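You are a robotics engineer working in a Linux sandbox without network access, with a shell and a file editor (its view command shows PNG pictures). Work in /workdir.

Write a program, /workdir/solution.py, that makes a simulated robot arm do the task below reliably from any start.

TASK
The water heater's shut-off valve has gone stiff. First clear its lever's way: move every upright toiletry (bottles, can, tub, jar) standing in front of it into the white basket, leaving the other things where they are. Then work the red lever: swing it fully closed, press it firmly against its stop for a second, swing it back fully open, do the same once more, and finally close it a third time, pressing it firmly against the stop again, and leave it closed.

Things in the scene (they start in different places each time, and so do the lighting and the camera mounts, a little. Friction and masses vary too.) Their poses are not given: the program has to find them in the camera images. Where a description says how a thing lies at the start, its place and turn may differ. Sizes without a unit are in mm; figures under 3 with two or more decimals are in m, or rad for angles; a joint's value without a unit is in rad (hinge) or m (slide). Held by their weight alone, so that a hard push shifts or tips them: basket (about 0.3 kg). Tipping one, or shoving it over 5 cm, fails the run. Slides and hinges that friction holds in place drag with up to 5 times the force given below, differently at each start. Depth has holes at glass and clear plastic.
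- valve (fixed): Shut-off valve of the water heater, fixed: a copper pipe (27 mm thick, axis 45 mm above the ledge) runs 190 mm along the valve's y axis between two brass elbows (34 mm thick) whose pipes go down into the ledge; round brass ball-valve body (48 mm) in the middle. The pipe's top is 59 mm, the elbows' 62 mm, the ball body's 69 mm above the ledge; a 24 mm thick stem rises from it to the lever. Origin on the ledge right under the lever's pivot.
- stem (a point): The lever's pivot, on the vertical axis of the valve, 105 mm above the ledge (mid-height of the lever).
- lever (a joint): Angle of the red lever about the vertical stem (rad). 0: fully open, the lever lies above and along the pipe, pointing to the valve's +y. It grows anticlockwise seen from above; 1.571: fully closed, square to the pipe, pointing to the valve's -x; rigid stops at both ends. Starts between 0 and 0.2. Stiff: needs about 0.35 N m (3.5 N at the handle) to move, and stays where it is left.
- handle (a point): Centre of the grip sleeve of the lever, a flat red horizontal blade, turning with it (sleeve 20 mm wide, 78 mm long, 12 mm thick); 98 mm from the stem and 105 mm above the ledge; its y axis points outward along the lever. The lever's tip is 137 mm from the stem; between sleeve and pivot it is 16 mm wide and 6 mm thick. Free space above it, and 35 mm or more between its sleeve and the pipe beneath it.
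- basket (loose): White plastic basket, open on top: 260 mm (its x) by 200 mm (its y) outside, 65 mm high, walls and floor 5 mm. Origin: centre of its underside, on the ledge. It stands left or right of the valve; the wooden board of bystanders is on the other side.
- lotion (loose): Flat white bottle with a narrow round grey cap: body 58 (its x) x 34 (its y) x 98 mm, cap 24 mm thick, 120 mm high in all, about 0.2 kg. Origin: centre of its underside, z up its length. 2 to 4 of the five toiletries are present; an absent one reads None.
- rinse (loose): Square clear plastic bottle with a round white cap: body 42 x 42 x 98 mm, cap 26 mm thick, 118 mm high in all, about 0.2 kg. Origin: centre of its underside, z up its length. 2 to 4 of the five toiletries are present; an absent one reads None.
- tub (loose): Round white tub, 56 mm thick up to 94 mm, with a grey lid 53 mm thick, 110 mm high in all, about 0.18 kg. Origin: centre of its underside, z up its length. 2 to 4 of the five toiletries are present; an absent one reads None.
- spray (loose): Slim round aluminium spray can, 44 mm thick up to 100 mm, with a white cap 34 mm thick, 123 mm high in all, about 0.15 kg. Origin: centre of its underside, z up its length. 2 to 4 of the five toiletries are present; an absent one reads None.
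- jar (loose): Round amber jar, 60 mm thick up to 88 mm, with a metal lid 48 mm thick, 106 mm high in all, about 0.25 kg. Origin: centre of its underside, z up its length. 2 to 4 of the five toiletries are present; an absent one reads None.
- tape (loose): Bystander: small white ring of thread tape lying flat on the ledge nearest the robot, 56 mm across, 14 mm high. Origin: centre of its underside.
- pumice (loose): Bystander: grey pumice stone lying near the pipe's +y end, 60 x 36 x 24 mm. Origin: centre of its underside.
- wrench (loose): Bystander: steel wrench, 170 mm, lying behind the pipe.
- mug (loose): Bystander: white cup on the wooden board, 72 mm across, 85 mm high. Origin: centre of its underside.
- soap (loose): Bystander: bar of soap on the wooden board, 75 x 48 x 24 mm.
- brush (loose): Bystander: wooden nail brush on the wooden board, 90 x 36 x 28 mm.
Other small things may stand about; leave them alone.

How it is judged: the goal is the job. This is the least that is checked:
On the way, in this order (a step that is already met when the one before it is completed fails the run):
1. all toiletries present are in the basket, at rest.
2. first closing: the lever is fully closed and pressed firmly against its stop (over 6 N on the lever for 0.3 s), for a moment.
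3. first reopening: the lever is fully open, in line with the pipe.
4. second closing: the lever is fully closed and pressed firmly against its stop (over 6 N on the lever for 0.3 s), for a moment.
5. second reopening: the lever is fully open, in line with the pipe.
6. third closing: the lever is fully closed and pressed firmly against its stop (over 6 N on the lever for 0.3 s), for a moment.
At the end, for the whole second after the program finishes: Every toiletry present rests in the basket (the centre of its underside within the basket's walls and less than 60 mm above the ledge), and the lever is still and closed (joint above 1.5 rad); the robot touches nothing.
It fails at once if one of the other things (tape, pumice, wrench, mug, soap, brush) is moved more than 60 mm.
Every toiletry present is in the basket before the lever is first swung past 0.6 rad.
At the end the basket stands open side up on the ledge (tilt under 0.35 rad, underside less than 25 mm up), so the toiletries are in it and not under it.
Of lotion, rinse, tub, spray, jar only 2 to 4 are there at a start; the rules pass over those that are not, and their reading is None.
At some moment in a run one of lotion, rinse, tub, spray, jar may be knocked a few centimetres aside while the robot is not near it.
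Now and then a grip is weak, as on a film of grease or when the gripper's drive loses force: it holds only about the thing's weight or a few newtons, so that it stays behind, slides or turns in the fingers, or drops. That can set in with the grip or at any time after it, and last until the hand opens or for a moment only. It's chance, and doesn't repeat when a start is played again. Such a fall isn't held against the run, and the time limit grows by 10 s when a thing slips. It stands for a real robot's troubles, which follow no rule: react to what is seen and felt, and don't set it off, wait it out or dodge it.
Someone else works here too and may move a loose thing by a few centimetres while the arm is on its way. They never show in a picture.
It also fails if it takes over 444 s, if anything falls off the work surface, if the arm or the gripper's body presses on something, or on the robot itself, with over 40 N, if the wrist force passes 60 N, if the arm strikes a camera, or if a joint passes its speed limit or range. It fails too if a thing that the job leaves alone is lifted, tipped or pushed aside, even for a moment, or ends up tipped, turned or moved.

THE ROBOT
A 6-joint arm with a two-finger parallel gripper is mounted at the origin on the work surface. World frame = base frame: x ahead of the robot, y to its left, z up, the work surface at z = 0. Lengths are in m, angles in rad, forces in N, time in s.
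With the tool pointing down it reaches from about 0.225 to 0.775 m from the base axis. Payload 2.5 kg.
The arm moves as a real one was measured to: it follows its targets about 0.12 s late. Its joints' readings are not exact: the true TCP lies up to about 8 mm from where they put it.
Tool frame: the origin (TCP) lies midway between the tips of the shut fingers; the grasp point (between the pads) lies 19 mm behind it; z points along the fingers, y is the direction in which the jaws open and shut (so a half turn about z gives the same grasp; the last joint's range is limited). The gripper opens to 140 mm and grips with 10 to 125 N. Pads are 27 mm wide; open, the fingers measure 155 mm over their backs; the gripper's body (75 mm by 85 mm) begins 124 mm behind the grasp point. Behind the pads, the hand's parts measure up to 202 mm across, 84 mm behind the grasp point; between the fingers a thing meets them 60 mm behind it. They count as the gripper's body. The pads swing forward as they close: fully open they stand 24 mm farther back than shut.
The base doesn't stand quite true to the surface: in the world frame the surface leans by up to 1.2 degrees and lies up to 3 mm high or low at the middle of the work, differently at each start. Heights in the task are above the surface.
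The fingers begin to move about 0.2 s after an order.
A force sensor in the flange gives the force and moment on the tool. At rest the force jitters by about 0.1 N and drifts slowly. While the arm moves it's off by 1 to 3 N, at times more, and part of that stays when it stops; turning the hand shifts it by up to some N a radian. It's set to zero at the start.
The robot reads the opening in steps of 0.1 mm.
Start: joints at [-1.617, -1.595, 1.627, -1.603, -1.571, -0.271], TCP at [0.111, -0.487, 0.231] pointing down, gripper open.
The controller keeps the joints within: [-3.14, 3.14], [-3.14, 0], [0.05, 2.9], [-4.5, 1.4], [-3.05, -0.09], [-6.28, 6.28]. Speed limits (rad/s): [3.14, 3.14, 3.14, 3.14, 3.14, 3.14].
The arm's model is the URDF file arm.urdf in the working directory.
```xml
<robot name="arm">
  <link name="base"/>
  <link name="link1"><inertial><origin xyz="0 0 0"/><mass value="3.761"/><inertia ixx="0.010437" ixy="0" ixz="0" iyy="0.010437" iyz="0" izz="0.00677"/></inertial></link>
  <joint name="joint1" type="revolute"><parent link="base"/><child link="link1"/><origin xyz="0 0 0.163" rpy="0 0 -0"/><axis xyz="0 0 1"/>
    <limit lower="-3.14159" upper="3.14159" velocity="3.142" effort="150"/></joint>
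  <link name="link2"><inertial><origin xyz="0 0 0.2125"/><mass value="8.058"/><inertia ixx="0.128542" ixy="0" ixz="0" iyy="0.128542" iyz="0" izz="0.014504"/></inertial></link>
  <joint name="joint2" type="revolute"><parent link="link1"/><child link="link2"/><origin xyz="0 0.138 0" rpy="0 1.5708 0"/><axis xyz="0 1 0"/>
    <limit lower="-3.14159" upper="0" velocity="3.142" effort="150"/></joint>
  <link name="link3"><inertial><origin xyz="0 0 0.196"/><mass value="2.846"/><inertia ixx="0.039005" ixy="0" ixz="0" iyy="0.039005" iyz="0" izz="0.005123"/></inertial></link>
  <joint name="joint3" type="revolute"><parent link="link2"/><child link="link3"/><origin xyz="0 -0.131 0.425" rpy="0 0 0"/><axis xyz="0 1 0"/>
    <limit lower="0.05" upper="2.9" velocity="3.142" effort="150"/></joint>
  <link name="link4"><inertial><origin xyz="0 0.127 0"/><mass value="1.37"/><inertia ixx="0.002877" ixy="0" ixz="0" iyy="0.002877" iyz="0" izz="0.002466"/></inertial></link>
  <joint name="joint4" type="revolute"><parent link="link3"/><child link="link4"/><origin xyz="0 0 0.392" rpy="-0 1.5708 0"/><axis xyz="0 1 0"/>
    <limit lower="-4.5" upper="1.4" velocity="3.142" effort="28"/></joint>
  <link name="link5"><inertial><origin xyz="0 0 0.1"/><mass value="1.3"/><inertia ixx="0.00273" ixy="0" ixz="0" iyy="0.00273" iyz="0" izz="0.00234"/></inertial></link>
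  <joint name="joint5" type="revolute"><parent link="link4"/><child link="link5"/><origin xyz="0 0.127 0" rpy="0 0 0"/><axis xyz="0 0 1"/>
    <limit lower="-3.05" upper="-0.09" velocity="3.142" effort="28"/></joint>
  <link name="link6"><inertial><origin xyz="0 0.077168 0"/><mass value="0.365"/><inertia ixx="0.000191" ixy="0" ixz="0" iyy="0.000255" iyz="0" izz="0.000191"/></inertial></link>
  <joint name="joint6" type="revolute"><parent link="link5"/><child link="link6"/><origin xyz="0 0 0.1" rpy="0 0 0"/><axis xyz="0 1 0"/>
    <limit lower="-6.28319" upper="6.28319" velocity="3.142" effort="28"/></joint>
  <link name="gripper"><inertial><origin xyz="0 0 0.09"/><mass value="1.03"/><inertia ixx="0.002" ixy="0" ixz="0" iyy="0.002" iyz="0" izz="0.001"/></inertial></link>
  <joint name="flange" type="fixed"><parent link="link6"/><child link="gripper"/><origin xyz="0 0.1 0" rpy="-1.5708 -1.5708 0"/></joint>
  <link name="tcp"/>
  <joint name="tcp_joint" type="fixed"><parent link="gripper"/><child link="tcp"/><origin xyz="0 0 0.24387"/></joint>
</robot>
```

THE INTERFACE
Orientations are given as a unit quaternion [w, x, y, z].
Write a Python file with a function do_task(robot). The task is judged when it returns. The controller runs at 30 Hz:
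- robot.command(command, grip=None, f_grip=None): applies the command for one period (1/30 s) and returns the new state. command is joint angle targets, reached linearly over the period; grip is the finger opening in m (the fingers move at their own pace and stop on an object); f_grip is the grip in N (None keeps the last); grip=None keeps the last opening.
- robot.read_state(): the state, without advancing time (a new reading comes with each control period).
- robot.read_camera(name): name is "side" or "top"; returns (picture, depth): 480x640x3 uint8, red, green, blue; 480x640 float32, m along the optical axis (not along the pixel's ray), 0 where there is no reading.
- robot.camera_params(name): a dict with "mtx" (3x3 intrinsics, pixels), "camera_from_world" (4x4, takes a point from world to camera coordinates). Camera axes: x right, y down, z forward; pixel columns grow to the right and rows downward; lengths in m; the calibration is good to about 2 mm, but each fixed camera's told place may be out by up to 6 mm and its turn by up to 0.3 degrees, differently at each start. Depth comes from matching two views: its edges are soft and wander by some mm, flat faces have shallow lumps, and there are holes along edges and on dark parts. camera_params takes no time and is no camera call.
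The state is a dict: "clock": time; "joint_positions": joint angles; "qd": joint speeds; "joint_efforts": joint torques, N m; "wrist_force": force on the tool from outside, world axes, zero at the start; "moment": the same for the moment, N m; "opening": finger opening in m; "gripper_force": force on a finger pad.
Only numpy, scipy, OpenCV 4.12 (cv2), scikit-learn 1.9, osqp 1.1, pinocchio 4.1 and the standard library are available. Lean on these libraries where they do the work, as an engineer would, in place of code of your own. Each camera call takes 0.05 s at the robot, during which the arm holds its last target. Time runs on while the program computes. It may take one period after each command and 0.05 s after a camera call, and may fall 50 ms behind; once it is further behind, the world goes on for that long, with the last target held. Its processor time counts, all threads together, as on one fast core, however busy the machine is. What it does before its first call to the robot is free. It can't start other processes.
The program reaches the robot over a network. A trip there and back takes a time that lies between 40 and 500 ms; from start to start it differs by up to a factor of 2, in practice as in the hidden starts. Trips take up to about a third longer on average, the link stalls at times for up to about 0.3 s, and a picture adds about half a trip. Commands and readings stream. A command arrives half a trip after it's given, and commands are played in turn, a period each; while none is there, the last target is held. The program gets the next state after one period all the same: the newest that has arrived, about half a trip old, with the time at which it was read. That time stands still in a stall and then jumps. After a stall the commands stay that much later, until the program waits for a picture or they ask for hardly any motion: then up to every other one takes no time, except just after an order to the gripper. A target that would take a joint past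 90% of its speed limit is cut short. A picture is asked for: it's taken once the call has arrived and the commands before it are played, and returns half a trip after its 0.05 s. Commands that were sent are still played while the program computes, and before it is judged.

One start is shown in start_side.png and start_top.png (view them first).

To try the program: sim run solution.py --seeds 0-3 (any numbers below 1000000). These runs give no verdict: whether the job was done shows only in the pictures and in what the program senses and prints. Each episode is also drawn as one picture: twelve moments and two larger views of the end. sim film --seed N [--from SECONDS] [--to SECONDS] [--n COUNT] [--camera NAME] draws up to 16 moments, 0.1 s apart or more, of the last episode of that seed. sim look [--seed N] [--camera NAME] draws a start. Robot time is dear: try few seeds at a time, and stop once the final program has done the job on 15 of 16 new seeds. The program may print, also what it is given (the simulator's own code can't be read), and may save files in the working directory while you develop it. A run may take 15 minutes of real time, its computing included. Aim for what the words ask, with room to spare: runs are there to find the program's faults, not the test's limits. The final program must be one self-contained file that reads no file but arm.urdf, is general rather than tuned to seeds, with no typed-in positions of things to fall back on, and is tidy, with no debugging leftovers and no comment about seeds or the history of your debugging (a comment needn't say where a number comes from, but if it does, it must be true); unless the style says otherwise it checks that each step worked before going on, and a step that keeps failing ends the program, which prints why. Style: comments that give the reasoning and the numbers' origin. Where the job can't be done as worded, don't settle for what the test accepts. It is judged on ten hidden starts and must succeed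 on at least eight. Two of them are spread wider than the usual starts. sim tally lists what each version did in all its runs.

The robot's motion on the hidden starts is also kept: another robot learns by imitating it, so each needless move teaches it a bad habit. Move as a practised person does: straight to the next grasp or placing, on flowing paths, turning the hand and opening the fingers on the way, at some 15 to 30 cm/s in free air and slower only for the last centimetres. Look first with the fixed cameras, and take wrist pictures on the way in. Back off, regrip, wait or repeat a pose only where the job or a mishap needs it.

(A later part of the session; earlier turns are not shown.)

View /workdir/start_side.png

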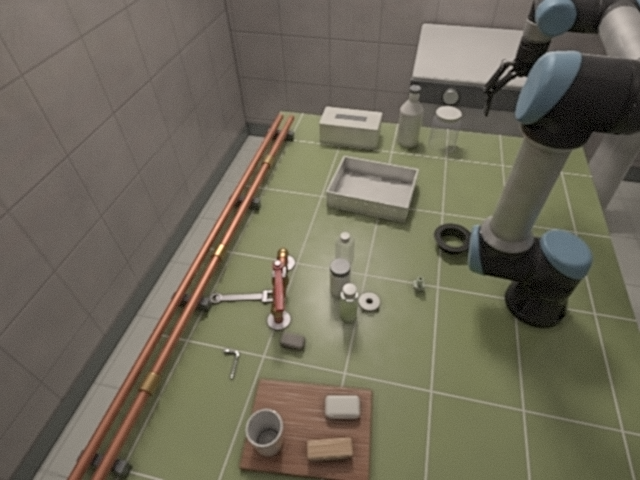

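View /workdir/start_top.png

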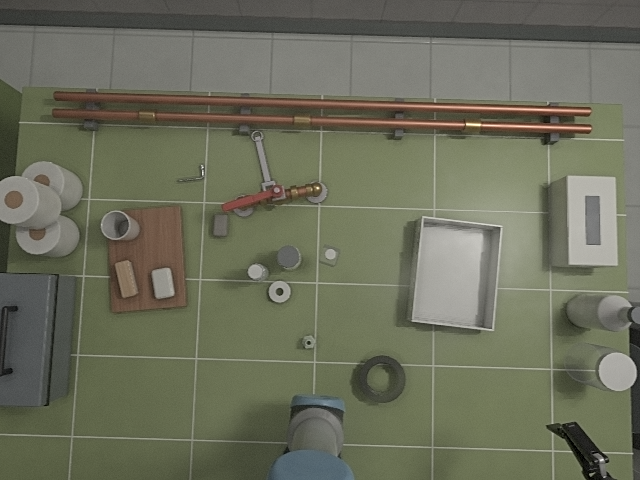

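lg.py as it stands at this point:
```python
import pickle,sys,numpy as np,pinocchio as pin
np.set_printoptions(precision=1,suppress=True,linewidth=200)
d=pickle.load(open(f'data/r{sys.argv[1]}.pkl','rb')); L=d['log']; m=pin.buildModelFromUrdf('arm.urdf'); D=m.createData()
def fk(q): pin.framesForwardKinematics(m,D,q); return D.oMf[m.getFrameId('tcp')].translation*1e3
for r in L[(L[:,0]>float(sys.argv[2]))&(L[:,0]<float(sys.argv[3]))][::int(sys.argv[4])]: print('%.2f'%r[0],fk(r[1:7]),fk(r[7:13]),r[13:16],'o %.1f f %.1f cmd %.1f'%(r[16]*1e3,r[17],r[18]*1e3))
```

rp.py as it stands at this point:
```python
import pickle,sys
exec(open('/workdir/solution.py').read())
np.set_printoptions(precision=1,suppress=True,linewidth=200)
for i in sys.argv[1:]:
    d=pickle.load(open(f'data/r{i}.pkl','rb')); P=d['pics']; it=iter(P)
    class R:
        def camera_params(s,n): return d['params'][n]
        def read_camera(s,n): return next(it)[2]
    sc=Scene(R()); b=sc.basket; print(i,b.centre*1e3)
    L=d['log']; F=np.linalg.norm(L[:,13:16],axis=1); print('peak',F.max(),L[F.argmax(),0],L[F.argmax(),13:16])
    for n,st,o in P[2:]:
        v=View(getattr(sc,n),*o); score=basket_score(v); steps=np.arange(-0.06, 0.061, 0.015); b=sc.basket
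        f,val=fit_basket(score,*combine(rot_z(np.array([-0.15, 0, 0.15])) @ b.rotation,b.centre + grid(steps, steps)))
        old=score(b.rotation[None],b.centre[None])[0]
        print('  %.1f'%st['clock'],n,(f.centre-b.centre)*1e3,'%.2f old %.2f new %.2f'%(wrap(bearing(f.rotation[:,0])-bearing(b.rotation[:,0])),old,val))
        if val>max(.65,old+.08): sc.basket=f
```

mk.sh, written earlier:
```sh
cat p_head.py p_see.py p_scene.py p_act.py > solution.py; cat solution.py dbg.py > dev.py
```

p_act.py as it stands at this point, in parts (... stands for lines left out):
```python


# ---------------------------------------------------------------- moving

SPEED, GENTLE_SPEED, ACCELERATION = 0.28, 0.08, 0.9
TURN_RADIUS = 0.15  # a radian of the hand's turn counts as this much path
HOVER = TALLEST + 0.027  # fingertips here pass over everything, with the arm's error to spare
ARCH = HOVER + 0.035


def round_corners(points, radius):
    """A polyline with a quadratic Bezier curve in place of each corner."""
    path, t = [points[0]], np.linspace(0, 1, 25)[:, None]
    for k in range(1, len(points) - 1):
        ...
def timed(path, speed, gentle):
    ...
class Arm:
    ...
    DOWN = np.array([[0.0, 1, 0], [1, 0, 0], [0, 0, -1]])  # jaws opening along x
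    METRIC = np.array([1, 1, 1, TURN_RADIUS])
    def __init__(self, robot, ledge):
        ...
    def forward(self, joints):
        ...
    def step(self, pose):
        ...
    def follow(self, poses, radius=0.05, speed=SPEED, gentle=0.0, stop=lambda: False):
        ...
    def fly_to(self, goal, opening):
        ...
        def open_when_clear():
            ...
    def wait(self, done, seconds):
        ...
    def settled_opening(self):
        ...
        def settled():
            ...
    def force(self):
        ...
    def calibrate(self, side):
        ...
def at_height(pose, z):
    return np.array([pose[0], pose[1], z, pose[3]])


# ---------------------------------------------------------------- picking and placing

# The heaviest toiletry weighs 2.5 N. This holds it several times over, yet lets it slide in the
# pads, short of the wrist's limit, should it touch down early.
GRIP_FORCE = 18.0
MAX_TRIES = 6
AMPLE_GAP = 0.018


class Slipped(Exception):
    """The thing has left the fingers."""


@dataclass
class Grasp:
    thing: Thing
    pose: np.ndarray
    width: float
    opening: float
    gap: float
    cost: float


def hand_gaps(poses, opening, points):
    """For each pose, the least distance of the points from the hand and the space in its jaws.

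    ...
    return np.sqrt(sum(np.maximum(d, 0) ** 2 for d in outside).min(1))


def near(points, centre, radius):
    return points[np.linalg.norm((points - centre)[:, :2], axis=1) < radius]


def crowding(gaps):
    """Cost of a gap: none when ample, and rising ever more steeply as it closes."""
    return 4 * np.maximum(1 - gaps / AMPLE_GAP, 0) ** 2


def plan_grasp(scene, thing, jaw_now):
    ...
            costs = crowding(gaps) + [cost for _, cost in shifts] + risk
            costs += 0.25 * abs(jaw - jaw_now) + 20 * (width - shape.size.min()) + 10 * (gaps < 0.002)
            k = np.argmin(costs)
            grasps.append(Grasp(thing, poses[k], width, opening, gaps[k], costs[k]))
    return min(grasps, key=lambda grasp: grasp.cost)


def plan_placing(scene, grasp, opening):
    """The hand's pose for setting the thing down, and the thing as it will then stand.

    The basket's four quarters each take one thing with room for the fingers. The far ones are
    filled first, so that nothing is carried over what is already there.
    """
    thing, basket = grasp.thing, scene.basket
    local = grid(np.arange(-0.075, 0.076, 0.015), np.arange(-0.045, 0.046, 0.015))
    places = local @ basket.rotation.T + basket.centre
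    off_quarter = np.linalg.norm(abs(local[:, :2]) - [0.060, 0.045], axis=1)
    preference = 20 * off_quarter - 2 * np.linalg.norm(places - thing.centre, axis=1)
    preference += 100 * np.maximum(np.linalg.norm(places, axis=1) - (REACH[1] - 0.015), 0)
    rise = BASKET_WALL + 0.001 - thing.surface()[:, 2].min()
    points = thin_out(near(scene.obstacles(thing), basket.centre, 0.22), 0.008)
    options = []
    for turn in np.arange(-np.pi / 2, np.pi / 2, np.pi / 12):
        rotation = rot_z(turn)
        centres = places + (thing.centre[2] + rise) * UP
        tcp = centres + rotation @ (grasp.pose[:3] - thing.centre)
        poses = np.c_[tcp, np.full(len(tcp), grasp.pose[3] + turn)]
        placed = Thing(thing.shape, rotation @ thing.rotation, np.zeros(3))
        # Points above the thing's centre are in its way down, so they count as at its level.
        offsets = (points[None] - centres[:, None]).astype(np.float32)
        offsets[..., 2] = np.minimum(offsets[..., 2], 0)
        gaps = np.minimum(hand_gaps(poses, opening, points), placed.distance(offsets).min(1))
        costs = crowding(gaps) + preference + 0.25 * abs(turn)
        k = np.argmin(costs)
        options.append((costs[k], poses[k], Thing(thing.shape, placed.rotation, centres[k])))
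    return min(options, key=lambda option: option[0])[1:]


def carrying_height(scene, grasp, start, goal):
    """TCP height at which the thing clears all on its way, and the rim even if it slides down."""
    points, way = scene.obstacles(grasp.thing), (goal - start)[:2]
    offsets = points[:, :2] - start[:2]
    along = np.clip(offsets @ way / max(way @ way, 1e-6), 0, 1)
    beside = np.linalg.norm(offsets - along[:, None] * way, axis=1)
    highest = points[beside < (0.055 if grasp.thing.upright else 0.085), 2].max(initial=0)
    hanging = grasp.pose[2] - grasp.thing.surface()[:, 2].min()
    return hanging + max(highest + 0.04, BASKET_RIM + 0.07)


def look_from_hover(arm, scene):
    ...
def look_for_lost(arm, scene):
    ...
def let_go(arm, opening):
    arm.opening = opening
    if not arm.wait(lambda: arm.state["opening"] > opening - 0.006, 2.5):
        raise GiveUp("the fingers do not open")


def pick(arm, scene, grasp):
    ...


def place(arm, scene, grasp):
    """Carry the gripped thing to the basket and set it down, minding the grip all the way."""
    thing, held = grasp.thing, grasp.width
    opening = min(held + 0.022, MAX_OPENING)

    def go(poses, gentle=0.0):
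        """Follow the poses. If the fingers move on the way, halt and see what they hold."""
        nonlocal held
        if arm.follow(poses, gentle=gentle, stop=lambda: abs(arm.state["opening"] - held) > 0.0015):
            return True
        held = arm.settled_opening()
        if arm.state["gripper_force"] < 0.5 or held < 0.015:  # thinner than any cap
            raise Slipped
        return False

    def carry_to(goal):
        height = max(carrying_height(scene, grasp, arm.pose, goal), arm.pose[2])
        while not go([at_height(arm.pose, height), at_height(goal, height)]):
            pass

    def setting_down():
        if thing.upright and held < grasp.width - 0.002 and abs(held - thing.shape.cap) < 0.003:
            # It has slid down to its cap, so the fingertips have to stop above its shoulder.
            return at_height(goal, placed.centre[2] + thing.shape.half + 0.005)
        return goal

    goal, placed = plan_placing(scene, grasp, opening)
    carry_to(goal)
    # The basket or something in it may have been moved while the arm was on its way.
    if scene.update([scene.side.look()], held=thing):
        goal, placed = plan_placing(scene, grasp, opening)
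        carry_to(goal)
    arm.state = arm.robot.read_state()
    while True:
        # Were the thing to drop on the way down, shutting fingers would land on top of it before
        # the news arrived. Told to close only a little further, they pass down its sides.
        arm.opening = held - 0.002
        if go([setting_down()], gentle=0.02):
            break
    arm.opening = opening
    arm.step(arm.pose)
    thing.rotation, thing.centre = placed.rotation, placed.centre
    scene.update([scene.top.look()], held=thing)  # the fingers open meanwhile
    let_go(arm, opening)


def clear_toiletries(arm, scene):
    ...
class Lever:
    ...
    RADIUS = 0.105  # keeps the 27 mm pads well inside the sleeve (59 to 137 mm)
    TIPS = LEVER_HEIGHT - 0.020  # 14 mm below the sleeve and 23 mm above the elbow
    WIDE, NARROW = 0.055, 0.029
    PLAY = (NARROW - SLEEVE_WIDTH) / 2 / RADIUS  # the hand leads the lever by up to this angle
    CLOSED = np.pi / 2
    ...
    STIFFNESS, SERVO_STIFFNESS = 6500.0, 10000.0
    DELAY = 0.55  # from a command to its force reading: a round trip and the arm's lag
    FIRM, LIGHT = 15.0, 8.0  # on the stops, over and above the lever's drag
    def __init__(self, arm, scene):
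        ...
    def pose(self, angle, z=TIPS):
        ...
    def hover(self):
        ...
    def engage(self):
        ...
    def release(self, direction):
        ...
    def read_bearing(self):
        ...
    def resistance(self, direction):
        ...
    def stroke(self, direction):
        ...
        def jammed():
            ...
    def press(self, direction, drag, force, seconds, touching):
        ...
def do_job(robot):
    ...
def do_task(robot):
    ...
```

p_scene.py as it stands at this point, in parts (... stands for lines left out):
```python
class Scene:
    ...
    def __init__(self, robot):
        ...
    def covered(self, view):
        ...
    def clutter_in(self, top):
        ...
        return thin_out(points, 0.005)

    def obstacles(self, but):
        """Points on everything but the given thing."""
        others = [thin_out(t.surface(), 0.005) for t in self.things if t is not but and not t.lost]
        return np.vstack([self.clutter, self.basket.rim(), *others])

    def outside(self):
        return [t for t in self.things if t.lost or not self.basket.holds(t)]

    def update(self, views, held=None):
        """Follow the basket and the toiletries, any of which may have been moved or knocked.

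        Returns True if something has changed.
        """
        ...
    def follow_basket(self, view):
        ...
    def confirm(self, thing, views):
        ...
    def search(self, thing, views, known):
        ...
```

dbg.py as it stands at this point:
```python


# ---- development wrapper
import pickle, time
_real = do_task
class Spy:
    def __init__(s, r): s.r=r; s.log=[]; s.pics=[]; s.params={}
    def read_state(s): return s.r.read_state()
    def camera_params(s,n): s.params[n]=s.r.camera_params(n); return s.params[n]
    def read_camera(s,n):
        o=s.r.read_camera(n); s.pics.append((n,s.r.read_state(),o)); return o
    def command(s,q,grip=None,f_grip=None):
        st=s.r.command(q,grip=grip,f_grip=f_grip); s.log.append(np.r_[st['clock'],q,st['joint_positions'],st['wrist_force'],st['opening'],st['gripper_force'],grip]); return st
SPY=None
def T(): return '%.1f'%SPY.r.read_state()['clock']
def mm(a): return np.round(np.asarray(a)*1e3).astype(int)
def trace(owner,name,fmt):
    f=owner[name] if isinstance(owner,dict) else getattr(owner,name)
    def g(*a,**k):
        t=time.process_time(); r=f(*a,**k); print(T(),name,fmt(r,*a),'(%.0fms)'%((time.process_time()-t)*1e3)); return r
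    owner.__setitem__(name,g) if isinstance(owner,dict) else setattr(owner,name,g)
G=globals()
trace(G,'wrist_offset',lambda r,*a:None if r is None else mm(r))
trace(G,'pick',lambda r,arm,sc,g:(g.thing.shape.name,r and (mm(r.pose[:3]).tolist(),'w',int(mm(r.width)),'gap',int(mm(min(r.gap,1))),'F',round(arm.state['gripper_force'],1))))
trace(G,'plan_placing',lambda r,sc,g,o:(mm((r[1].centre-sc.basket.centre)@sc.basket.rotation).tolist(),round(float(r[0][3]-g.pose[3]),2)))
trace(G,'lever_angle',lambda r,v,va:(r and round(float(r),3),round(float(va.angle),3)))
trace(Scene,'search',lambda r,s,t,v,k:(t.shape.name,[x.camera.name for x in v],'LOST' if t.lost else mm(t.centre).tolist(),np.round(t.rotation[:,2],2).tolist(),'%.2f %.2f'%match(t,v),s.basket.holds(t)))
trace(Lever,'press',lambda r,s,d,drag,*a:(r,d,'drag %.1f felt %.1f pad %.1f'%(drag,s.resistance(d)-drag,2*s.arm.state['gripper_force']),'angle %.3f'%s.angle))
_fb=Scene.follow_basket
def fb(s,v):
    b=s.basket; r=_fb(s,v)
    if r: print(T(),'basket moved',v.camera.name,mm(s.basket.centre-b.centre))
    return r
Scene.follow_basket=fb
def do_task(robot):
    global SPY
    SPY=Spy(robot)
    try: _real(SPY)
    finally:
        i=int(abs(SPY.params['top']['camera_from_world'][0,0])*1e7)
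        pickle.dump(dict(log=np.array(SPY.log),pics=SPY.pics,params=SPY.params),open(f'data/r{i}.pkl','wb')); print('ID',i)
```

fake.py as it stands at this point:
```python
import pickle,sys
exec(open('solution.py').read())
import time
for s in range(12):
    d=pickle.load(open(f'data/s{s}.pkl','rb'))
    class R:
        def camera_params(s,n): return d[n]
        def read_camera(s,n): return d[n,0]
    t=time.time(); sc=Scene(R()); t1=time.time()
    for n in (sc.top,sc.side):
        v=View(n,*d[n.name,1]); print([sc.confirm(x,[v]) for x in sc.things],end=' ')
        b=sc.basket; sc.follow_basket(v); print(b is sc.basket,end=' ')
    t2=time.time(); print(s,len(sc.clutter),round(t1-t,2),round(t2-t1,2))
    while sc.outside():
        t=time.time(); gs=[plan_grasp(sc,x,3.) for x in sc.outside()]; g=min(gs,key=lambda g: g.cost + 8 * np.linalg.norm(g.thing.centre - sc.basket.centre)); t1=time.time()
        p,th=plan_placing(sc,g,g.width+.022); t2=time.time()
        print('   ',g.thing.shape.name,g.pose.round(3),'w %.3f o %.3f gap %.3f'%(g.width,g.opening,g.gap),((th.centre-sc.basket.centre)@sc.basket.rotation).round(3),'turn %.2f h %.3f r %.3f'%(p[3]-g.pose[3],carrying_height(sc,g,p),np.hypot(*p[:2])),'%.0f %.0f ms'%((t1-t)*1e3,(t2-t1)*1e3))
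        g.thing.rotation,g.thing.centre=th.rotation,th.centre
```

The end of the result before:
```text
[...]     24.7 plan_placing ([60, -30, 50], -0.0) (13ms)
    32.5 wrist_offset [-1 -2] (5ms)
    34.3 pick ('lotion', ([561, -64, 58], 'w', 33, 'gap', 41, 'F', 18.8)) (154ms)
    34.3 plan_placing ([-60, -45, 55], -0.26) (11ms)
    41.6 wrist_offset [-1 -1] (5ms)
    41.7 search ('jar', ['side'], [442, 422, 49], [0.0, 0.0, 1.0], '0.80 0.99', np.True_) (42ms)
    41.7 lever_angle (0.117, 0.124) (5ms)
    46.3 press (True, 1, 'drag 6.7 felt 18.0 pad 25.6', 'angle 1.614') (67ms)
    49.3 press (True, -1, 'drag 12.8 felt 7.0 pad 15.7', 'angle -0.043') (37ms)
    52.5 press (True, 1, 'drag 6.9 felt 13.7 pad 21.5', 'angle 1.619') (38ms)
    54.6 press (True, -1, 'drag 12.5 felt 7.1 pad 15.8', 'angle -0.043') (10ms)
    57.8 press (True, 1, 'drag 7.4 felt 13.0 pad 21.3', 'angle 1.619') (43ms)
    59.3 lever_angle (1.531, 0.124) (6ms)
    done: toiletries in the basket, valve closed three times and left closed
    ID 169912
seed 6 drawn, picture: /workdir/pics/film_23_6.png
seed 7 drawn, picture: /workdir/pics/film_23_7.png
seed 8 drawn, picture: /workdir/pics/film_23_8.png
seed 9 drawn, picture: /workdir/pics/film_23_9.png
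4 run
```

```bash
cd /workdir; python lg.py 214360 8.2 11.2 3; python rp.py 214360 | head -8; python lg.py 169912 8 10.8 3;python rp.py 169912 | head -8; sim film --seed 8 --from 9.4 --to 11.4 --n 8
```

```text
8.21 [583.8 314.4 179.2] [530.3 202.6 179.8] [-1.1 -1.6 -2.9] o 59.2 f 18.5 cmd 0.0
8.30 [595.6 338.9 179.1] [541.3 225.5 179.7] [ 1.1 -0.2 -2.6] o 59.2 f 18.5 cmd 0.0
8.41 [605.6 359.6 179. ] [554.3 252.6 179.5] [ 0.6 -0.4 -3.9] o 59.2 f 18.5 cmd 0.0
8.50 [611.9 372.7 178.9] [565.4 275.5 179.4] [-0.3 -0.1 -4.3] o 59.2 f 18.5 cmd 0.0
8.61 [614.5 378.  178.9] [578.5 302.6 179.2] [ 1.1  0.6 -1.8] o 59.2 f 18.5 cmd 0.0
8.70 [614.8 378.8 178.9] [589.4 325.4 179.1] [ 1.1  0.1 -3.2] o 59.2 f 18.5 cmd 0.0
9.35 [614.8 378.8 177.5] [614.7 378.7 178.4] [ 0.6 -0.1 -3.5] o 59.2 f 18.5 cmd 57.2
9.46 [614.8 378.8 169.9] [614.7 378.7 178.5] [ 0.6 -0.2 -3.3] o 59.2 f 18.5 cmd 57.2
9.53 [614.7 378.7 153.4] [614.7 378.7 178.5] [ 0.7 -0.3 -3.3] o 59.2 f 18.5 cmd 57.2
9.66 [614.6 378.6 128.9] [614.7 378.7 178.4] [ 0.3 -0.6 -3. ] o 59.2 f 18.5 cmd 57.2
9.73 [614.4 378.5 102.4] [614.7 378.7 177.6] [ 1.  -0.7 -2.4] o 59.2 f 18.5 cmd 57.2
9.85 [614.3 378.5  81.9] [614.8 378.8 172.3] [ 0.7 -0.1 -1.5] o 59.2 f 18.5 cmd 57.2
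9.96 [614.3 378.4  69.5] [615.  378.8 158.7] [ 1.6  0.3 -1. ] o 59.2 f 18.5 cmd 57.2
10.07 [614.2 378.4  61.1] [614.9 378.7 135.2] [ 0.7  0.2 -1.2] o 59.2 f 18.5 cmd 57.2
10.16 [614.2 378.4  53.7] [614.6 378.6 111.8] [ 0.4  0.3 -3.5] o 59.2 f 18.5 cmd 57.2
10.26 [614.2 378.4  50.2] [614.1 378.4  90. ] [ 1.8  0.  -3.5] o 59.2 f 18.5 cmd 57.2
10.36 [614.2 378.4  49.9] [614.  378.3  74.9] [ 0.6  0.4 -3.8] o 59.2 f 18.5 cmd 81.2
10.99 [614.2 378.4  50.5] [614.2 378.4  49.9] [ 1.3 -0.3  0.5] o 81.1 f 0.0 cmd 81.2
11.02 [614.2 378.4  55.5] [614.2 378.4  49.9] [1.1 0.3 0.5] o 81.2 f 0.0 cmd 81.2
11.02 [614.3 378.4  68.9] [614.2 378.4  49.9] [1.1 0.3 0.5] o 81.2 f 0.0 cmd 81.2
214360 [551.7 333.5   0. ]
peak 32.70003646086461 28.1167 [16.7 28.   1.9]
  4.9 side [ 0.8 -2.1  0. ] 0.00 old 0.95 new 0.96
  6.5 top [1.4 1.  0. ] 0.01 old 0.93 new 0.94
  9.2 side [ 3.1 -0.8  0. ] 0.02 old 0.82 new 0.82
  10.9 top [13.3 15.4  0. ] 0.06 old 0.22 new 0.31
  14.2 side [ 9.6 11.7  0. ] -0.00 old 0.68 new 0.96
  15.8 top [-0.9  2.1  0. ] 0.00 old 0.91 new 0.92
8.03 [495.1 426.1 192.6] [480.7 320.7 193.4] [ 0.1 -1.1 -2.7] o 43.0 f 18.6 cmd 0.0
8.12 [497.7 444.5 192.4] [484.3 346.2 193.2] [-0.5 -0.7 -1.7] o 43.0 f 18.6 cmd 0.0
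8.23 [499.  453.9 192.4] [488.5 376.2 193. ] [ 1.2 -0.9 -3. ] o 43.0 f 18.6 cmd 0.0
8.33 [499.4 456.2 192.3] [492.3 403.5 192.8] [ 0.1 -0.4 -1.7] o 43.0 f 18.6 cmd 0.0
8.89 [499.4 456.3 191.8] [499.3 456.3 192.1] [ 0.1 -0.5 -1.9] o 43.0 f 18.6 cmd 41.0
9.01 [499.3 456.3 186.8] [499.3 456.3 192.1] [-0.  -0.6 -2.5] o 43.0 f 18.6 cmd 41.0
9.08 [499.1 456.3 173.3] [499.3 456.3 192.1] [ 0.1 -0.3 -1.9] o 43.0 f 18.6 cmd 41.0
9.19 [498.7 456.1 151.2] [499.3 456.3 192.1] [ 0.1 -0.6 -2. ] o 43.0 f 18.6 cmd 41.0
9.31 [498.3 456.  124.4] [499.4 456.3 190.9] [-0.1 -0.5 -1.6] o 43.0 f 18.6 cmd 41.0
9.40 [498.  455.9 101.2] [499.4 456.4 185.6] [-0.1 -0.3 -0.7] o 43.0 f 18.6 cmd 41.0
9.50 [497.7 455.8  86.4] [499.3 456.4 172.3] [-0.9 -1.1 -0.8] o 43.0 f 18.6 cmd 41.0
9.61 [497.6 455.8  77.3] [499.  456.3 148.9] [-1.8  0.2 -0.3] o 43.0 f 18.6 cmd 41.0
9.70 [497.4 455.7  69.4] [498.5 456.1 125.5] [ 0.2 -0.2 -2.2] o 43.0 f 18.6 cmd 41.0
9.80 [497.4 455.7  64.3] [497.9 455.8 103.1] [ 0.3 -1.1 -2.5] o 43.0 f 18.6 cmd 41.0
9.91 [497.4 455.7  63.4] [497.5 455.7  86.8] [ 0.3 -0.7 -2.3] o 43.0 f 18.6 cmd 41.0
10.47 [497.4 455.7  63.4] [497.4 455.7  63.3] [-0.4  0.1 -0.3] o 64.4 f 0.0 cmd 65.0
10.57 [497.4 455.7  64.8] [497.4 455.7  63.4] [-0.3 -0.  -0.3] o 65.1 f 0.0 cmd 65.0
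10.67 [497.5 455.8  72.4] [497.4 455.7  63.4] [-0.2 -0.2 -0.1] o 65.1 f 0.0 cmd 65.0
10.78 [497.8 455.8  88.9] [497.4 455.7  63.4] [-0.6 -0.1 -0.1] o 65.1 f 0.0 cmd 65.0
169912 [447.2 408.5   0. ]
peak 28.584088584016882 49.5833 [-27.3   0.1   8.4]
  4.5 side [-2.4 -0.5  0. ] -0.00 old 0.94 new 0.95
  5.9 top [-1.6 -0.1  0. ] -0.01 old 0.95 new 0.96
  8.8 side [-3.9 -1.1  0. ] 0.02 old 0.82 new 0.84
  10.4 top [-19.4 -10.7   0. ] 0.02 old 0.41 new 0.58
  13.4 side [-22.6 -10.8   0. ] 0.01 old 0.51 new 0.96
  14.9 top [ 3.2 -0.3  0. ] -0.01 old 0.92 new 0.95
picture: /workdir/pics/part_0_8.png
```

View /workdir/pics/film_23_9.png

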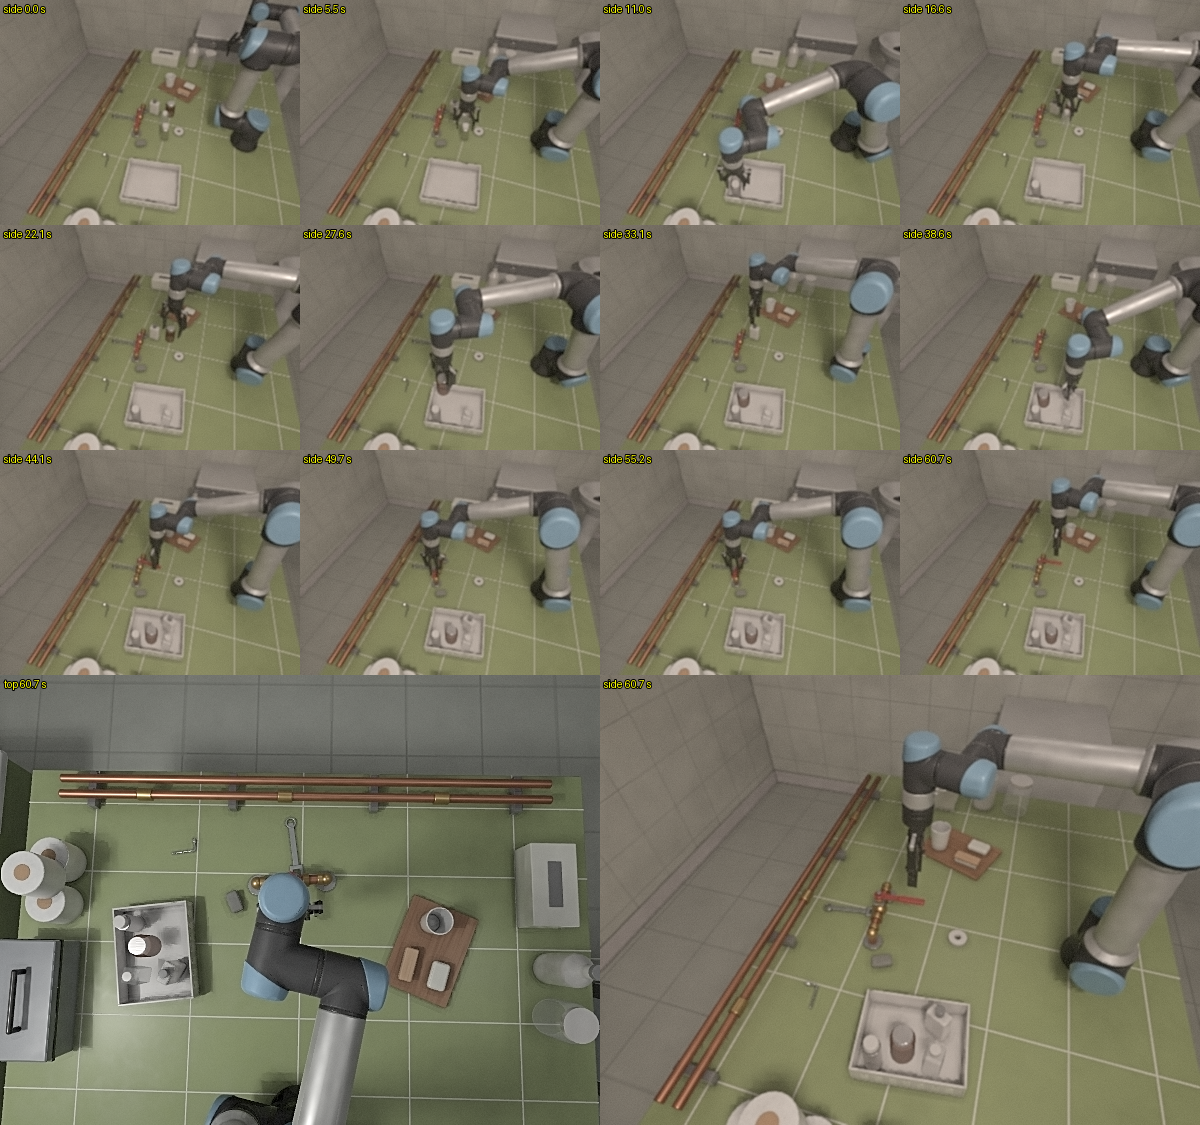

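```bash
cd /workdir; python - <<'E'
s=open('p_act.py').read()
s=s.replace("HOVER = TALLEST + 0.027  #","HOVER = TALLEST + 0.017  #").replace("ARCH = HOVER + 0.035","ARCH = HOVER + 0.045")
s=s.replace('''def crowding(gaps):''','''def crowding(gaps, ample=AMPLE_GAP):''').replace("1 - gaps / AMPLE_GAP","1 - gaps / ample")
s=s.replace("def plan_placing(scene, grasp, opening):","def plan_placing(scene, grasp, opening, stay_near=None):")
s=s.replace('''    filled first, so that nothing is carried over what is already there.
''','''    filled first, so that nothing is carried over what is already there. A change of plan above
    the basket keeps near the place given.
''')
s=s.replace('''    preference = 20 * off_quarter - 2 * np.linalg.norm(places - thing.centre, axis=1)
''','''    if stay_near is None:
        preference = 20 * off_quarter - 2 * np.linalg.norm(places - thing.centre, axis=1)
    else:
        preference = 20 * off_quarter + 10 * np.linalg.norm((places - stay_near)[:, :2], axis=1)
    # An empty basket has room to spare, in case it is shifted after the last look.
    ample = AMPLE_GAP if scene.inside() else 2.2 * AMPLE_GAP
''')
s=s.replace("costs = crowding(gaps) + preference","costs = crowding(gaps, ample) + preference")
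s=s.replace("def carrying_height(scene, grasp, start, goal):","def carrying_height(scene, grasp, goal):").replace("(goal - start)[:2]\n    offsets = points[:, :2] - start[:2]","(goal - grasp.pose)[:2]\n    offsets = points[:, :2] - grasp.pose[:2]")
s=s.replace('''    hanging = grasp.pose[2] - grasp.thing.surface()[:, 2].min()
    return hanging + max(highest + 0.04, BASKET_RIM + 0.07)
''','''    return grasp.overhang() + max(highest + 0.04, BASKET_RIM + 0.07)


def basket_height(scene, grasp):
    """TCP height at which the thing just clears the basket and all that is in it."""
    tops = [thing.surface()[:, 2].max() for thing in scene.inside()]
    return grasp.overhang() + max([BASKET_RIM] + tops) + 0.012
''')
s=s.replace('''    gap: float
    cost: float
''','''    gap: float
    cost: float

    def overhang(self):
        """How far the thing reaches below the fingertips."""
        return self.pose[2] - self.thing.surface()[:, 2].min()
''')
i=s.index('    def go(poses'); j=s.index('    arm.opening = opening\n    arm.step(arm.pose)\n    thing.rotation')
s=s[:i]+'''    def carry(end, height, **options):
        """Go to end by way of a height. If the fingers move, halt to see what they still hold."""
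        nonlocal held
        above_end = np.linalg.norm((arm.pose - end)[:2]) < 0.004
        via = [] if above_end else [at_height(arm.pose, height), at_height(end, height)]
        if arm.follow(via + [end], stop=lambda: abs(arm.state["opening"] - held) > 0.0015, **options):
            return True
        held = arm.settled_opening()
        if arm.state["gripper_force"] < 0.5 or held < 0.015:  # thinner than any cap
            raise Slipped
        return False

    # The basket or something in it may be moved while the arm is on its way, so the last look
    # is from as low as leaves the thing free to go elsewhere.
    goal, placed = plan_placing(scene, grasp, opening)
    low = basket_height(scene, grasp)
    while not carry(at_height(goal, low), max(low, carrying_height(scene, grasp, goal))):
        pass
    if scene.update([scene.side.look()], held=thing):
        goal, placed = plan_placing(scene, grasp, opening, stay_near=placed.centre)
    while True:
        if thing.upright and held < grasp.width - 0.002 and abs(held - thing.shape.cap) < 0.003:
            # It has slid down to its cap, so the fingertips have to stop above its shoulder.
            goal[2] = placed.centre[2] + thing.shape.half + 0.005
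        # Were the thing to drop on the way down, shutting fingers would land on top of it before
        # the news arrived. Told to close only a little further, they pass down its sides.
        arm.opening = held - 0.002
        if carry(goal, max(arm.pose[2], basket_height(scene, grasp)), radius=0.02, gentle=0.02):
            break
'''+s[j:]
s=s.replace('''    if scene.update([scene.side.look()], held=thing):
        goal, placed = plan_placing(scene, grasp, opening, stay_near=placed.centre)
''','''    if scene.update([scene.side.look()], held=thing):
        goal, placed = plan_placing(scene, grasp, opening, stay_near=placed.centre)
    arm.state = arm.robot.read_state()
    if abs(arm.state["opening"] - held) > 0.0015:
        feel_grip()
''')
s=s.replace('''    def carry(end, height, **options):
        """Go to end by way of a height. If the fingers move, halt to see what they still hold."""
        nonlocal held
''','''    def fingers_moved():
        return abs(arm.state["opening"] - held) > 0.0015

    def feel_grip():
        nonlocal held
        held = arm.settled_opening()
        if arm.state["gripper_force"] < 0.5 or held < 0.015:  # thinner than any cap
            raise Slipped

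    def carry(end, height, **options):
        """Go to end by way of a height. If the fingers move, halt to feel what they still hold."""
''')
s=s.replace('''stop=lambda: abs(arm.state["opening"] - held) > 0.0015, **options):
            return True
        held = arm.settled_opening()
        if arm.state["gripper_force"] < 0.5 or held < 0.015:  # thinner than any cap
            raise Slipped
''','''stop=fingers_moved, **options):
            return True
        feel_grip()
''').replace('''    if abs(arm.state["opening"] - held) > 0.0015:
        feel_grip()''','''    if fingers_moved():
        feel_grip()''')
open('p_act.py','w').write(s)
s=open('p_scene.py').read()
s=s.replace('''    def outside(self):
        return [t for t in self.things if t.lost or not self.basket.holds(t)]
''','''    def inside(self):
        return [thing for thing in self.things if not thing.lost and self.basket.holds(thing)]

    def outside(self):
        return [thing for thing in self.things if thing not in self.inside()]
''')
open('p_scene.py','w').write(s)
s=open('dbg.py').read()
s=s.replace("lambda r,sc,g,o:","lambda r,sc,g,o:")
s=s.replace('''        st=s.r.command(q,grip=grip,f_grip=f_grip);''','''        last=s.r.read_state()
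        if grip==0 and last['gripper_force']>10 and s.t is None: s.t=0; s.n+=1; s.w=last['opening']
        if s.t is not None:
            s.t+=1
            if grip>s.w+.005: s.t=None
        mask=False
        if s.t is not None and s.n in DROPS:
            k=s.t-DROPS[s.n]*30
            if 0<=k<8: grip=s.w+.008
            if 0<=k<1: print(T(),'FORCED DROP')
            mask=k>=0
        st=s.r.command(q,grip=grip,f_grip=f_grip)
        if mask: st=dict(st,opening=min(st['opening'],s.w))
        pass;''').replace("s.log=[];","s.log=[]; s.t=None; s.n=0;").replace("SPY=None","SPY=None\nDROPS={}")
open('dbg.py','w').write(s)
E
sh mk.sh; sed -i 's/carrying_height(sc,g,p)/carrying_height(sc,g,p)/' fake.py; python fake.py | cut -c1-130 | head -24; sed 's/^DROPS={}/DROPS={1:0.8,3:1.0}/' dev.py > drop.py; sim run drop.py --seeds 6,7
```

```text
[True, True, True, True] True [True, True, True, True] True 0 10132 0.57 0.06
    tub [ 0.484 -0.02   0.048  2.967] w 0.056 o 0.088 gap 0.046 [ 0.045 -0.03   0.053] turn -0.00 h 0.183 r 0.631 15 8 ms
    jar [0.507 0.067 0.044 2.967] w 0.060 o 0.092 gap 0.036 [-0.06  -0.045  0.05 ] turn -0.00 h 0.179 r 0.547 11 11 ms
    spray [0.496 0.171 0.061 3.491] w 0.043 o 0.075 gap 0.018 [0.06  0.045 0.056] turn -0.00 h 0.217 r 0.615 7 14 ms
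    rinse [0.58  0.154 0.056 2.456] w 0.042 o 0.074 gap 0.026 [-0.06   0.045  0.055] turn 0.26 h 0.191 r 0.504 1 12 ms
[True, True, True] True [True, True, True] True 1 9390 0.42 0.07
    jar [0.583 0.021 0.044 2.793] w 0.060 o 0.092 gap 0.020 [-0.03 -0.03  0.05] turn -0.00 h 0.179 r 0.489 10 10 ms
    lotion [0.452 0.183 0.058 4.499] w 0.034 o 0.066 gap 0.044 [ 0.06  -0.045  0.055] turn -0.52 h 0.193 r 0.574 3 12 ms
    rinse [0.541 0.196 0.056 3.613] w 0.042 o 0.074 gap 0.018 [-0.06   0.045  0.055] turn -0.00 h 0.191 r 0.425 2 14 ms
[True, True, True] True [True, True, True] True 2 10358 0.33 0.04
    spray [ 0.472 -0.1    0.061  2.967] w 0.044 o 0.076 gap 0.081 [-0.045  0.03   0.056] turn -0.00 h 0.196 r 0.628 9 7 ms
    tub [0.599 0.059 0.048 3.665] w 0.056 o 0.088 gap 0.018 [0.06  0.045 0.053] turn -0.26 h 0.183 r 0.541 5 9 ms
    rinse [0.518 0.084 0.056 2.772] w 0.042 o 0.074 gap 0.047 [-0.06  -0.045  0.055] turn -0.00 h 0.198 r 0.615 1 9 ms
[True, True] True [True, True] True 3 10670 0.23 0.04
    lotion [ 0.642 -0.096  0.058  1.627] w 0.034 o 0.066 gap 0.032 [-0.06  -0.03   0.055] turn -0.00 h 0.193 r 0.624 6 11 ms
    jar [0.551 0.069 0.044 2.793] w 0.060 o 0.092 gap 0.019 [ 0.06  -0.045  0.05 ] turn -0.26 h 0.179 r 0.727 4 14 ms
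[True, True, True] True [True, True, True] True 4 10340 0.4 0.07
    lotion [ 0.579 -0.186  0.058  2.077] w 0.034 o 0.066 gap 0.035 [0.06  0.03  0.055] turn 0.26 h 0.193 r 0.617 14 14 ms
    tub [ 0.479 -0.172  0.048  2.967] w 0.056 o 0.088 gap 0.066 [-0.06   0.045  0.053] turn -0.00 h 0.183 r 0.727 13 17 ms
    spray [0.503 0.01  0.061 2.967] w 0.044 o 0.076 gap 0.048 [-0.06  -0.045  0.056] turn -0.00 h 0.196 r 0.687 7 20 ms
[True, True] True [True, True] True 5 9867 0.32 0.06
    lotion [ 0.437 -0.021  0.058  1.453] w 0.034 o 0.066 gap 0.061 [ 0.06  -0.03   0.055] turn -0.00 h 0.193 r 0.577 3 10 ms
    rinse [ 0.523 -0.101  0.056  3.197] w 0.042 o 0.074 gap 0.023 [-0.06  -0.045  0.055] turn -0.00 h 0.210 r 0.666 2 12 ms
[True, True, True, True] True [True, True, True, True] True 6 9895 0.33 0.06
seed 6: ran (77.63 s, 0.72 s of it while the program computed)
  peaks (forces smoothed over 0.04 s; joint_speed as a share of its limit): {'wrist_N': 24.79, 'joint_speed': 0.57}; upsets: ['lotion knocked at 20.4 s']
  printed:
    found: rinse, lotion, jar, spray
    4.6 wrist_offset [0 2] (8ms)
    6.3 pick ('spray', ([475, 137, 61], 'w', 43, 'gap', 41, 'F', 18.2)) (244ms)
    6.3 plan_placing ([45, 30, 56], -0.0) (17ms)
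    7.0 FORCED DROP
    the spray slipped out
    10.9 search ('spray', ['top', 'side'], [418, 239, 21], [-0.93, 0.37, -0.03], '0.84 0.98', np.False_) (94ms)
    12.8 wrist_offset [0 1] (7ms)
    14.8 pick ('spray', ([418, 239, 10], 'w', 43, 'gap', 54, 'F', 17.9)) (202ms)
    14.8 plan_placing ([45, 15, 29], -0.0) (20ms)
    21.9 wrist_offset [-1  0] (6ms)
    21.9 search ('lotion', ['side'], 'LOST', [-0.3, 0.95, 0.12], '0.72 0.57', np.False_) (35ms)
    21.9 search ('jar', ['side'], [507, 67, 44], [0.0, 0.0, 1.0], '0.89 0.95', np.False_) (50ms)
    23.5 search ('lotion', ['top'], [530, 12, 49], [0.0, 0.0, 1.0], '0.58 0.81', np.False_) (45ms)
    23.7 pick ('jar', ([507, 67, 44], 'w', 59, 'gap', 55, 'F', 18.5)) (348ms)
    23.7 plan_placing ([-60, -45, 50], -0.52) (21ms)
    24.6 FORCED DROP
    the jar slipped out
    28.1 search ('jar', ['top', 'side'], [331, 326, 30], [-0.85, -0.53, -0.01], '0.62 1.00', np.False_) (82ms)
    30.2 wrist_offset [1 0] (8ms)
    30.3 search ('jar', ['side'], [292, 387, 30], [-0.84, -0.55, 0.03], '0.95 0.99', np.False_) (54ms)
    31.5 wrist_offset [2 0] (8ms)
    31.5 search ('jar', ['side'], [288, 392, 30], [-0.82, -0.58, 0.02], '0.92 0.72', np.False_) (55ms)
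    33.5 pick ('jar', ([288, 392, 16], 'w', 59, 'gap', 69, 'F', 18.1)) (408ms)
    33.5 plan_placing ([-60, -15, 37], 0.26) (27ms)
    40.1 wrist_offset [-1 -1] (6ms)
    41.9 pick ('lotion', ([531, 13, 58], 'w', 33, 'gap', 32, 'F', 18.5)) (219ms)
    41.9 plan_placing ([45, -45, 55], -0.26) (28ms)
    49.2 wrist_offset [0 0] (5ms)
    50.9 pick ('rinse', ([602, -27, 56], 'w', 42, 'gap', 60, 'F', 18.5)) (223ms)
    50.9 plan_placing ([-75, 45, 55], 0.26) (28ms)
    58.6 wrist_offset [0 1] (6ms)
    58.6 search ('jar', ['side'], [491, 422, 32], [-0.68, -0.73, 0.0], '0.92 0.98', np.True_) (42ms)
    58.6 lever_angle (0.099, 0.148) (5ms)
    63.5 press (True, 1, 'drag 7.4 felt 13.3 pad 21.5', 'angle 1.639') (95ms)
    65.9 press (True, -1, 'drag 9.9 felt 6.2 pad 15.0', 'angle -0.023') (26ms)
    69.1 press (True, 1, 'drag 7.7 felt 13.4 pad 21.3', 'angle 1.639') (50ms)
    71.7 press (True, -1, 'drag 10.6 felt 5.1 pad 14.7', 'angle -0.023') (26ms)
    74.8 press (True, 1, 'drag 7.7 felt 13.4 pad 20.7', 'angle 1.639') (45ms)
    76.1 lever_angle (1.576, 0.148) (5ms)
    done: toiletries in the basket, valve closed three times and left closed
    ID 185775
seed 7: ran (67.33 s, 0.57 s of it while the program computed)
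  peaks (forces smoothed over 0.04 s; joint_speed as a share of its limit): {'wrist_N': 27.12, 'joint_speed': 0.49}; upsets: ['spray knocked at 36.7 s']
  printed:
    found: spray, rinse, jar
    4.0 wrist_offset [-2  1] (9ms)
    5.7 pick ('jar', ([478, -71, 44], 'w', 59, 'gap', 39, 'F', 18.3)) (211ms)
    5.7 plan_placing ([-30, -30, 50], -0.0) (11ms)
    6.4 FORCED DROP
    the jar slipped out
    10.8 search ('jar', ['top', 'side'], [339, 50, 29], [-1.0, -0.03, -0.02], '0.92 1.00', np.False_) (96ms)
    13.2 wrist_offset [ 0 -1] (6ms)
    14.8 search ('spray', ['top'], [594, 84, 50], [0.0, 0.0, 1.0], '0.54 0.47', np.False_) (37ms)
    14.8 search ('jar', ['top'], [342, 52, 32], [-0.99, -0.09, -0.08], '0.94 0.40', np.False_) (45ms)
    14.9 pick ('rinse', ([514, 17, 56], 'w', 42, 'gap', 51, 'F', 18.0)) (295ms)
    14.9 plan_placing ([-45, -30, 55], 0.26) (7ms)
    21.8 wrist_offset [2 1] (7ms)
    23.5 pick ('spray', ([595, 88, 61], 'w', 43, 'gap', 19, 'F', 18.4)) (219ms)
    23.5 plan_placing ([60, -45, 56], -0.0) (14ms)
    24.3 FORCED DROP
    the spray slipped out
    27.9 search ('spray', ['top', 'side'], [485, -80, 20], [-0.91, -0.42, 0.0], '0.75 0.99', np.False_) (91ms)
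    29.9 wrist_offset [1 1] (5ms)
    31.8 pick ('spray', ([506, -70, 10], 'w', 43, 'gap', 13, 'F', 17.8)) (198ms)
    31.8 plan_placing ([45, 30, 28], -0.52) (15ms)
    38.0 wrist_offset [2 0] (5ms)
    38.0 search ('spray', ['side'], [458, -248, 25], [-0.98, 0.2, -0.03], '0.81 0.92', np.True_) (33ms)
    40.0 pick ('jar', ([351, 52, 15], 'w', 59, 'gap', 22, 'F', 18.1)) (222ms)
    40.0 plan_placing ([75, 30, 39], -0.26) (17ms)
    47.3 wrist_offset [-1  0] (5ms)
    47.3 lever_angle (0.062, 0.087) (5ms)
    52.5 press (True, 1, 'drag 6.7 felt 16.6 pad 25.8', 'angle 1.654') (86ms)
    54.9 press (True, -1, 'drag 11.3 felt 6.2 pad 14.3', 'angle -0.016') (19ms)
    58.5 press (True, 1, 'drag 6.9 felt 14.3 pad 23.6', 'angle 1.656') (66ms)
    60.7 press (True, -1, 'drag 11.7 felt 8.1 pad 16.1', 'angle -0.014') (12ms)
    64.5 press (True, 1, 'drag 7.0 felt 14.5 pad 23.8', 'angle 1.656') (71ms)
    65.8 lever_angle (1.586, 0.087) (9ms)
    done: toiletries in the basket, valve closed three times and left closed
    ID 299215
seed 6 drawn, picture: /workdir/pics/film_25_6.png
seed 7 drawn, picture: /workdir/pics/film_25_7.png
2 run
```

View /workdir/pics/film_25_7.png

```bash
cd /workdir; sim tally | tail -4; sim film --seed 7 --from 5.8 --to 11 --n 12
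```

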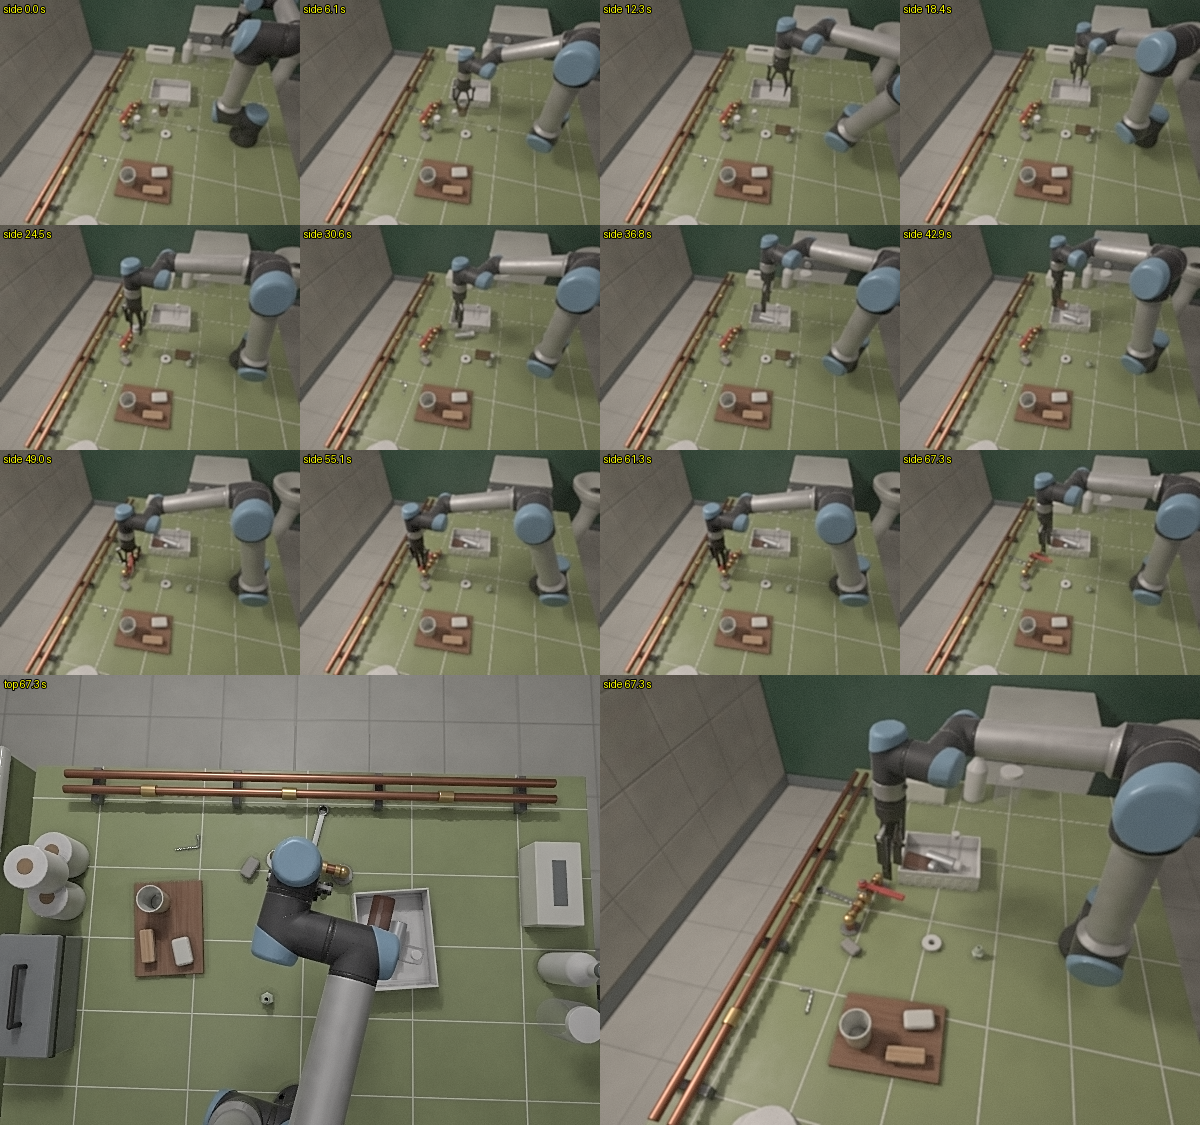

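```text
version 5, dev.py: 4 runs, on seeds 2-5; peak wrist force 46 N, highest fall 0 mm, largest shift of a thing to be left alone 0 mm
version 6, dev.py: 4 runs, on seeds 6-9; peak wrist force 35 N, highest fall 0 mm, largest shift of a thing to be left alone 0 mm
version 7, drop.py: 2 runs, on seeds 6-7; peak wrist force 27 N, highest fall 115 mm, largest shift of a thing to be left alone 78 mm
The program as it stands hasn't run.
picture: /workdir/pics/part_1_7.png
```

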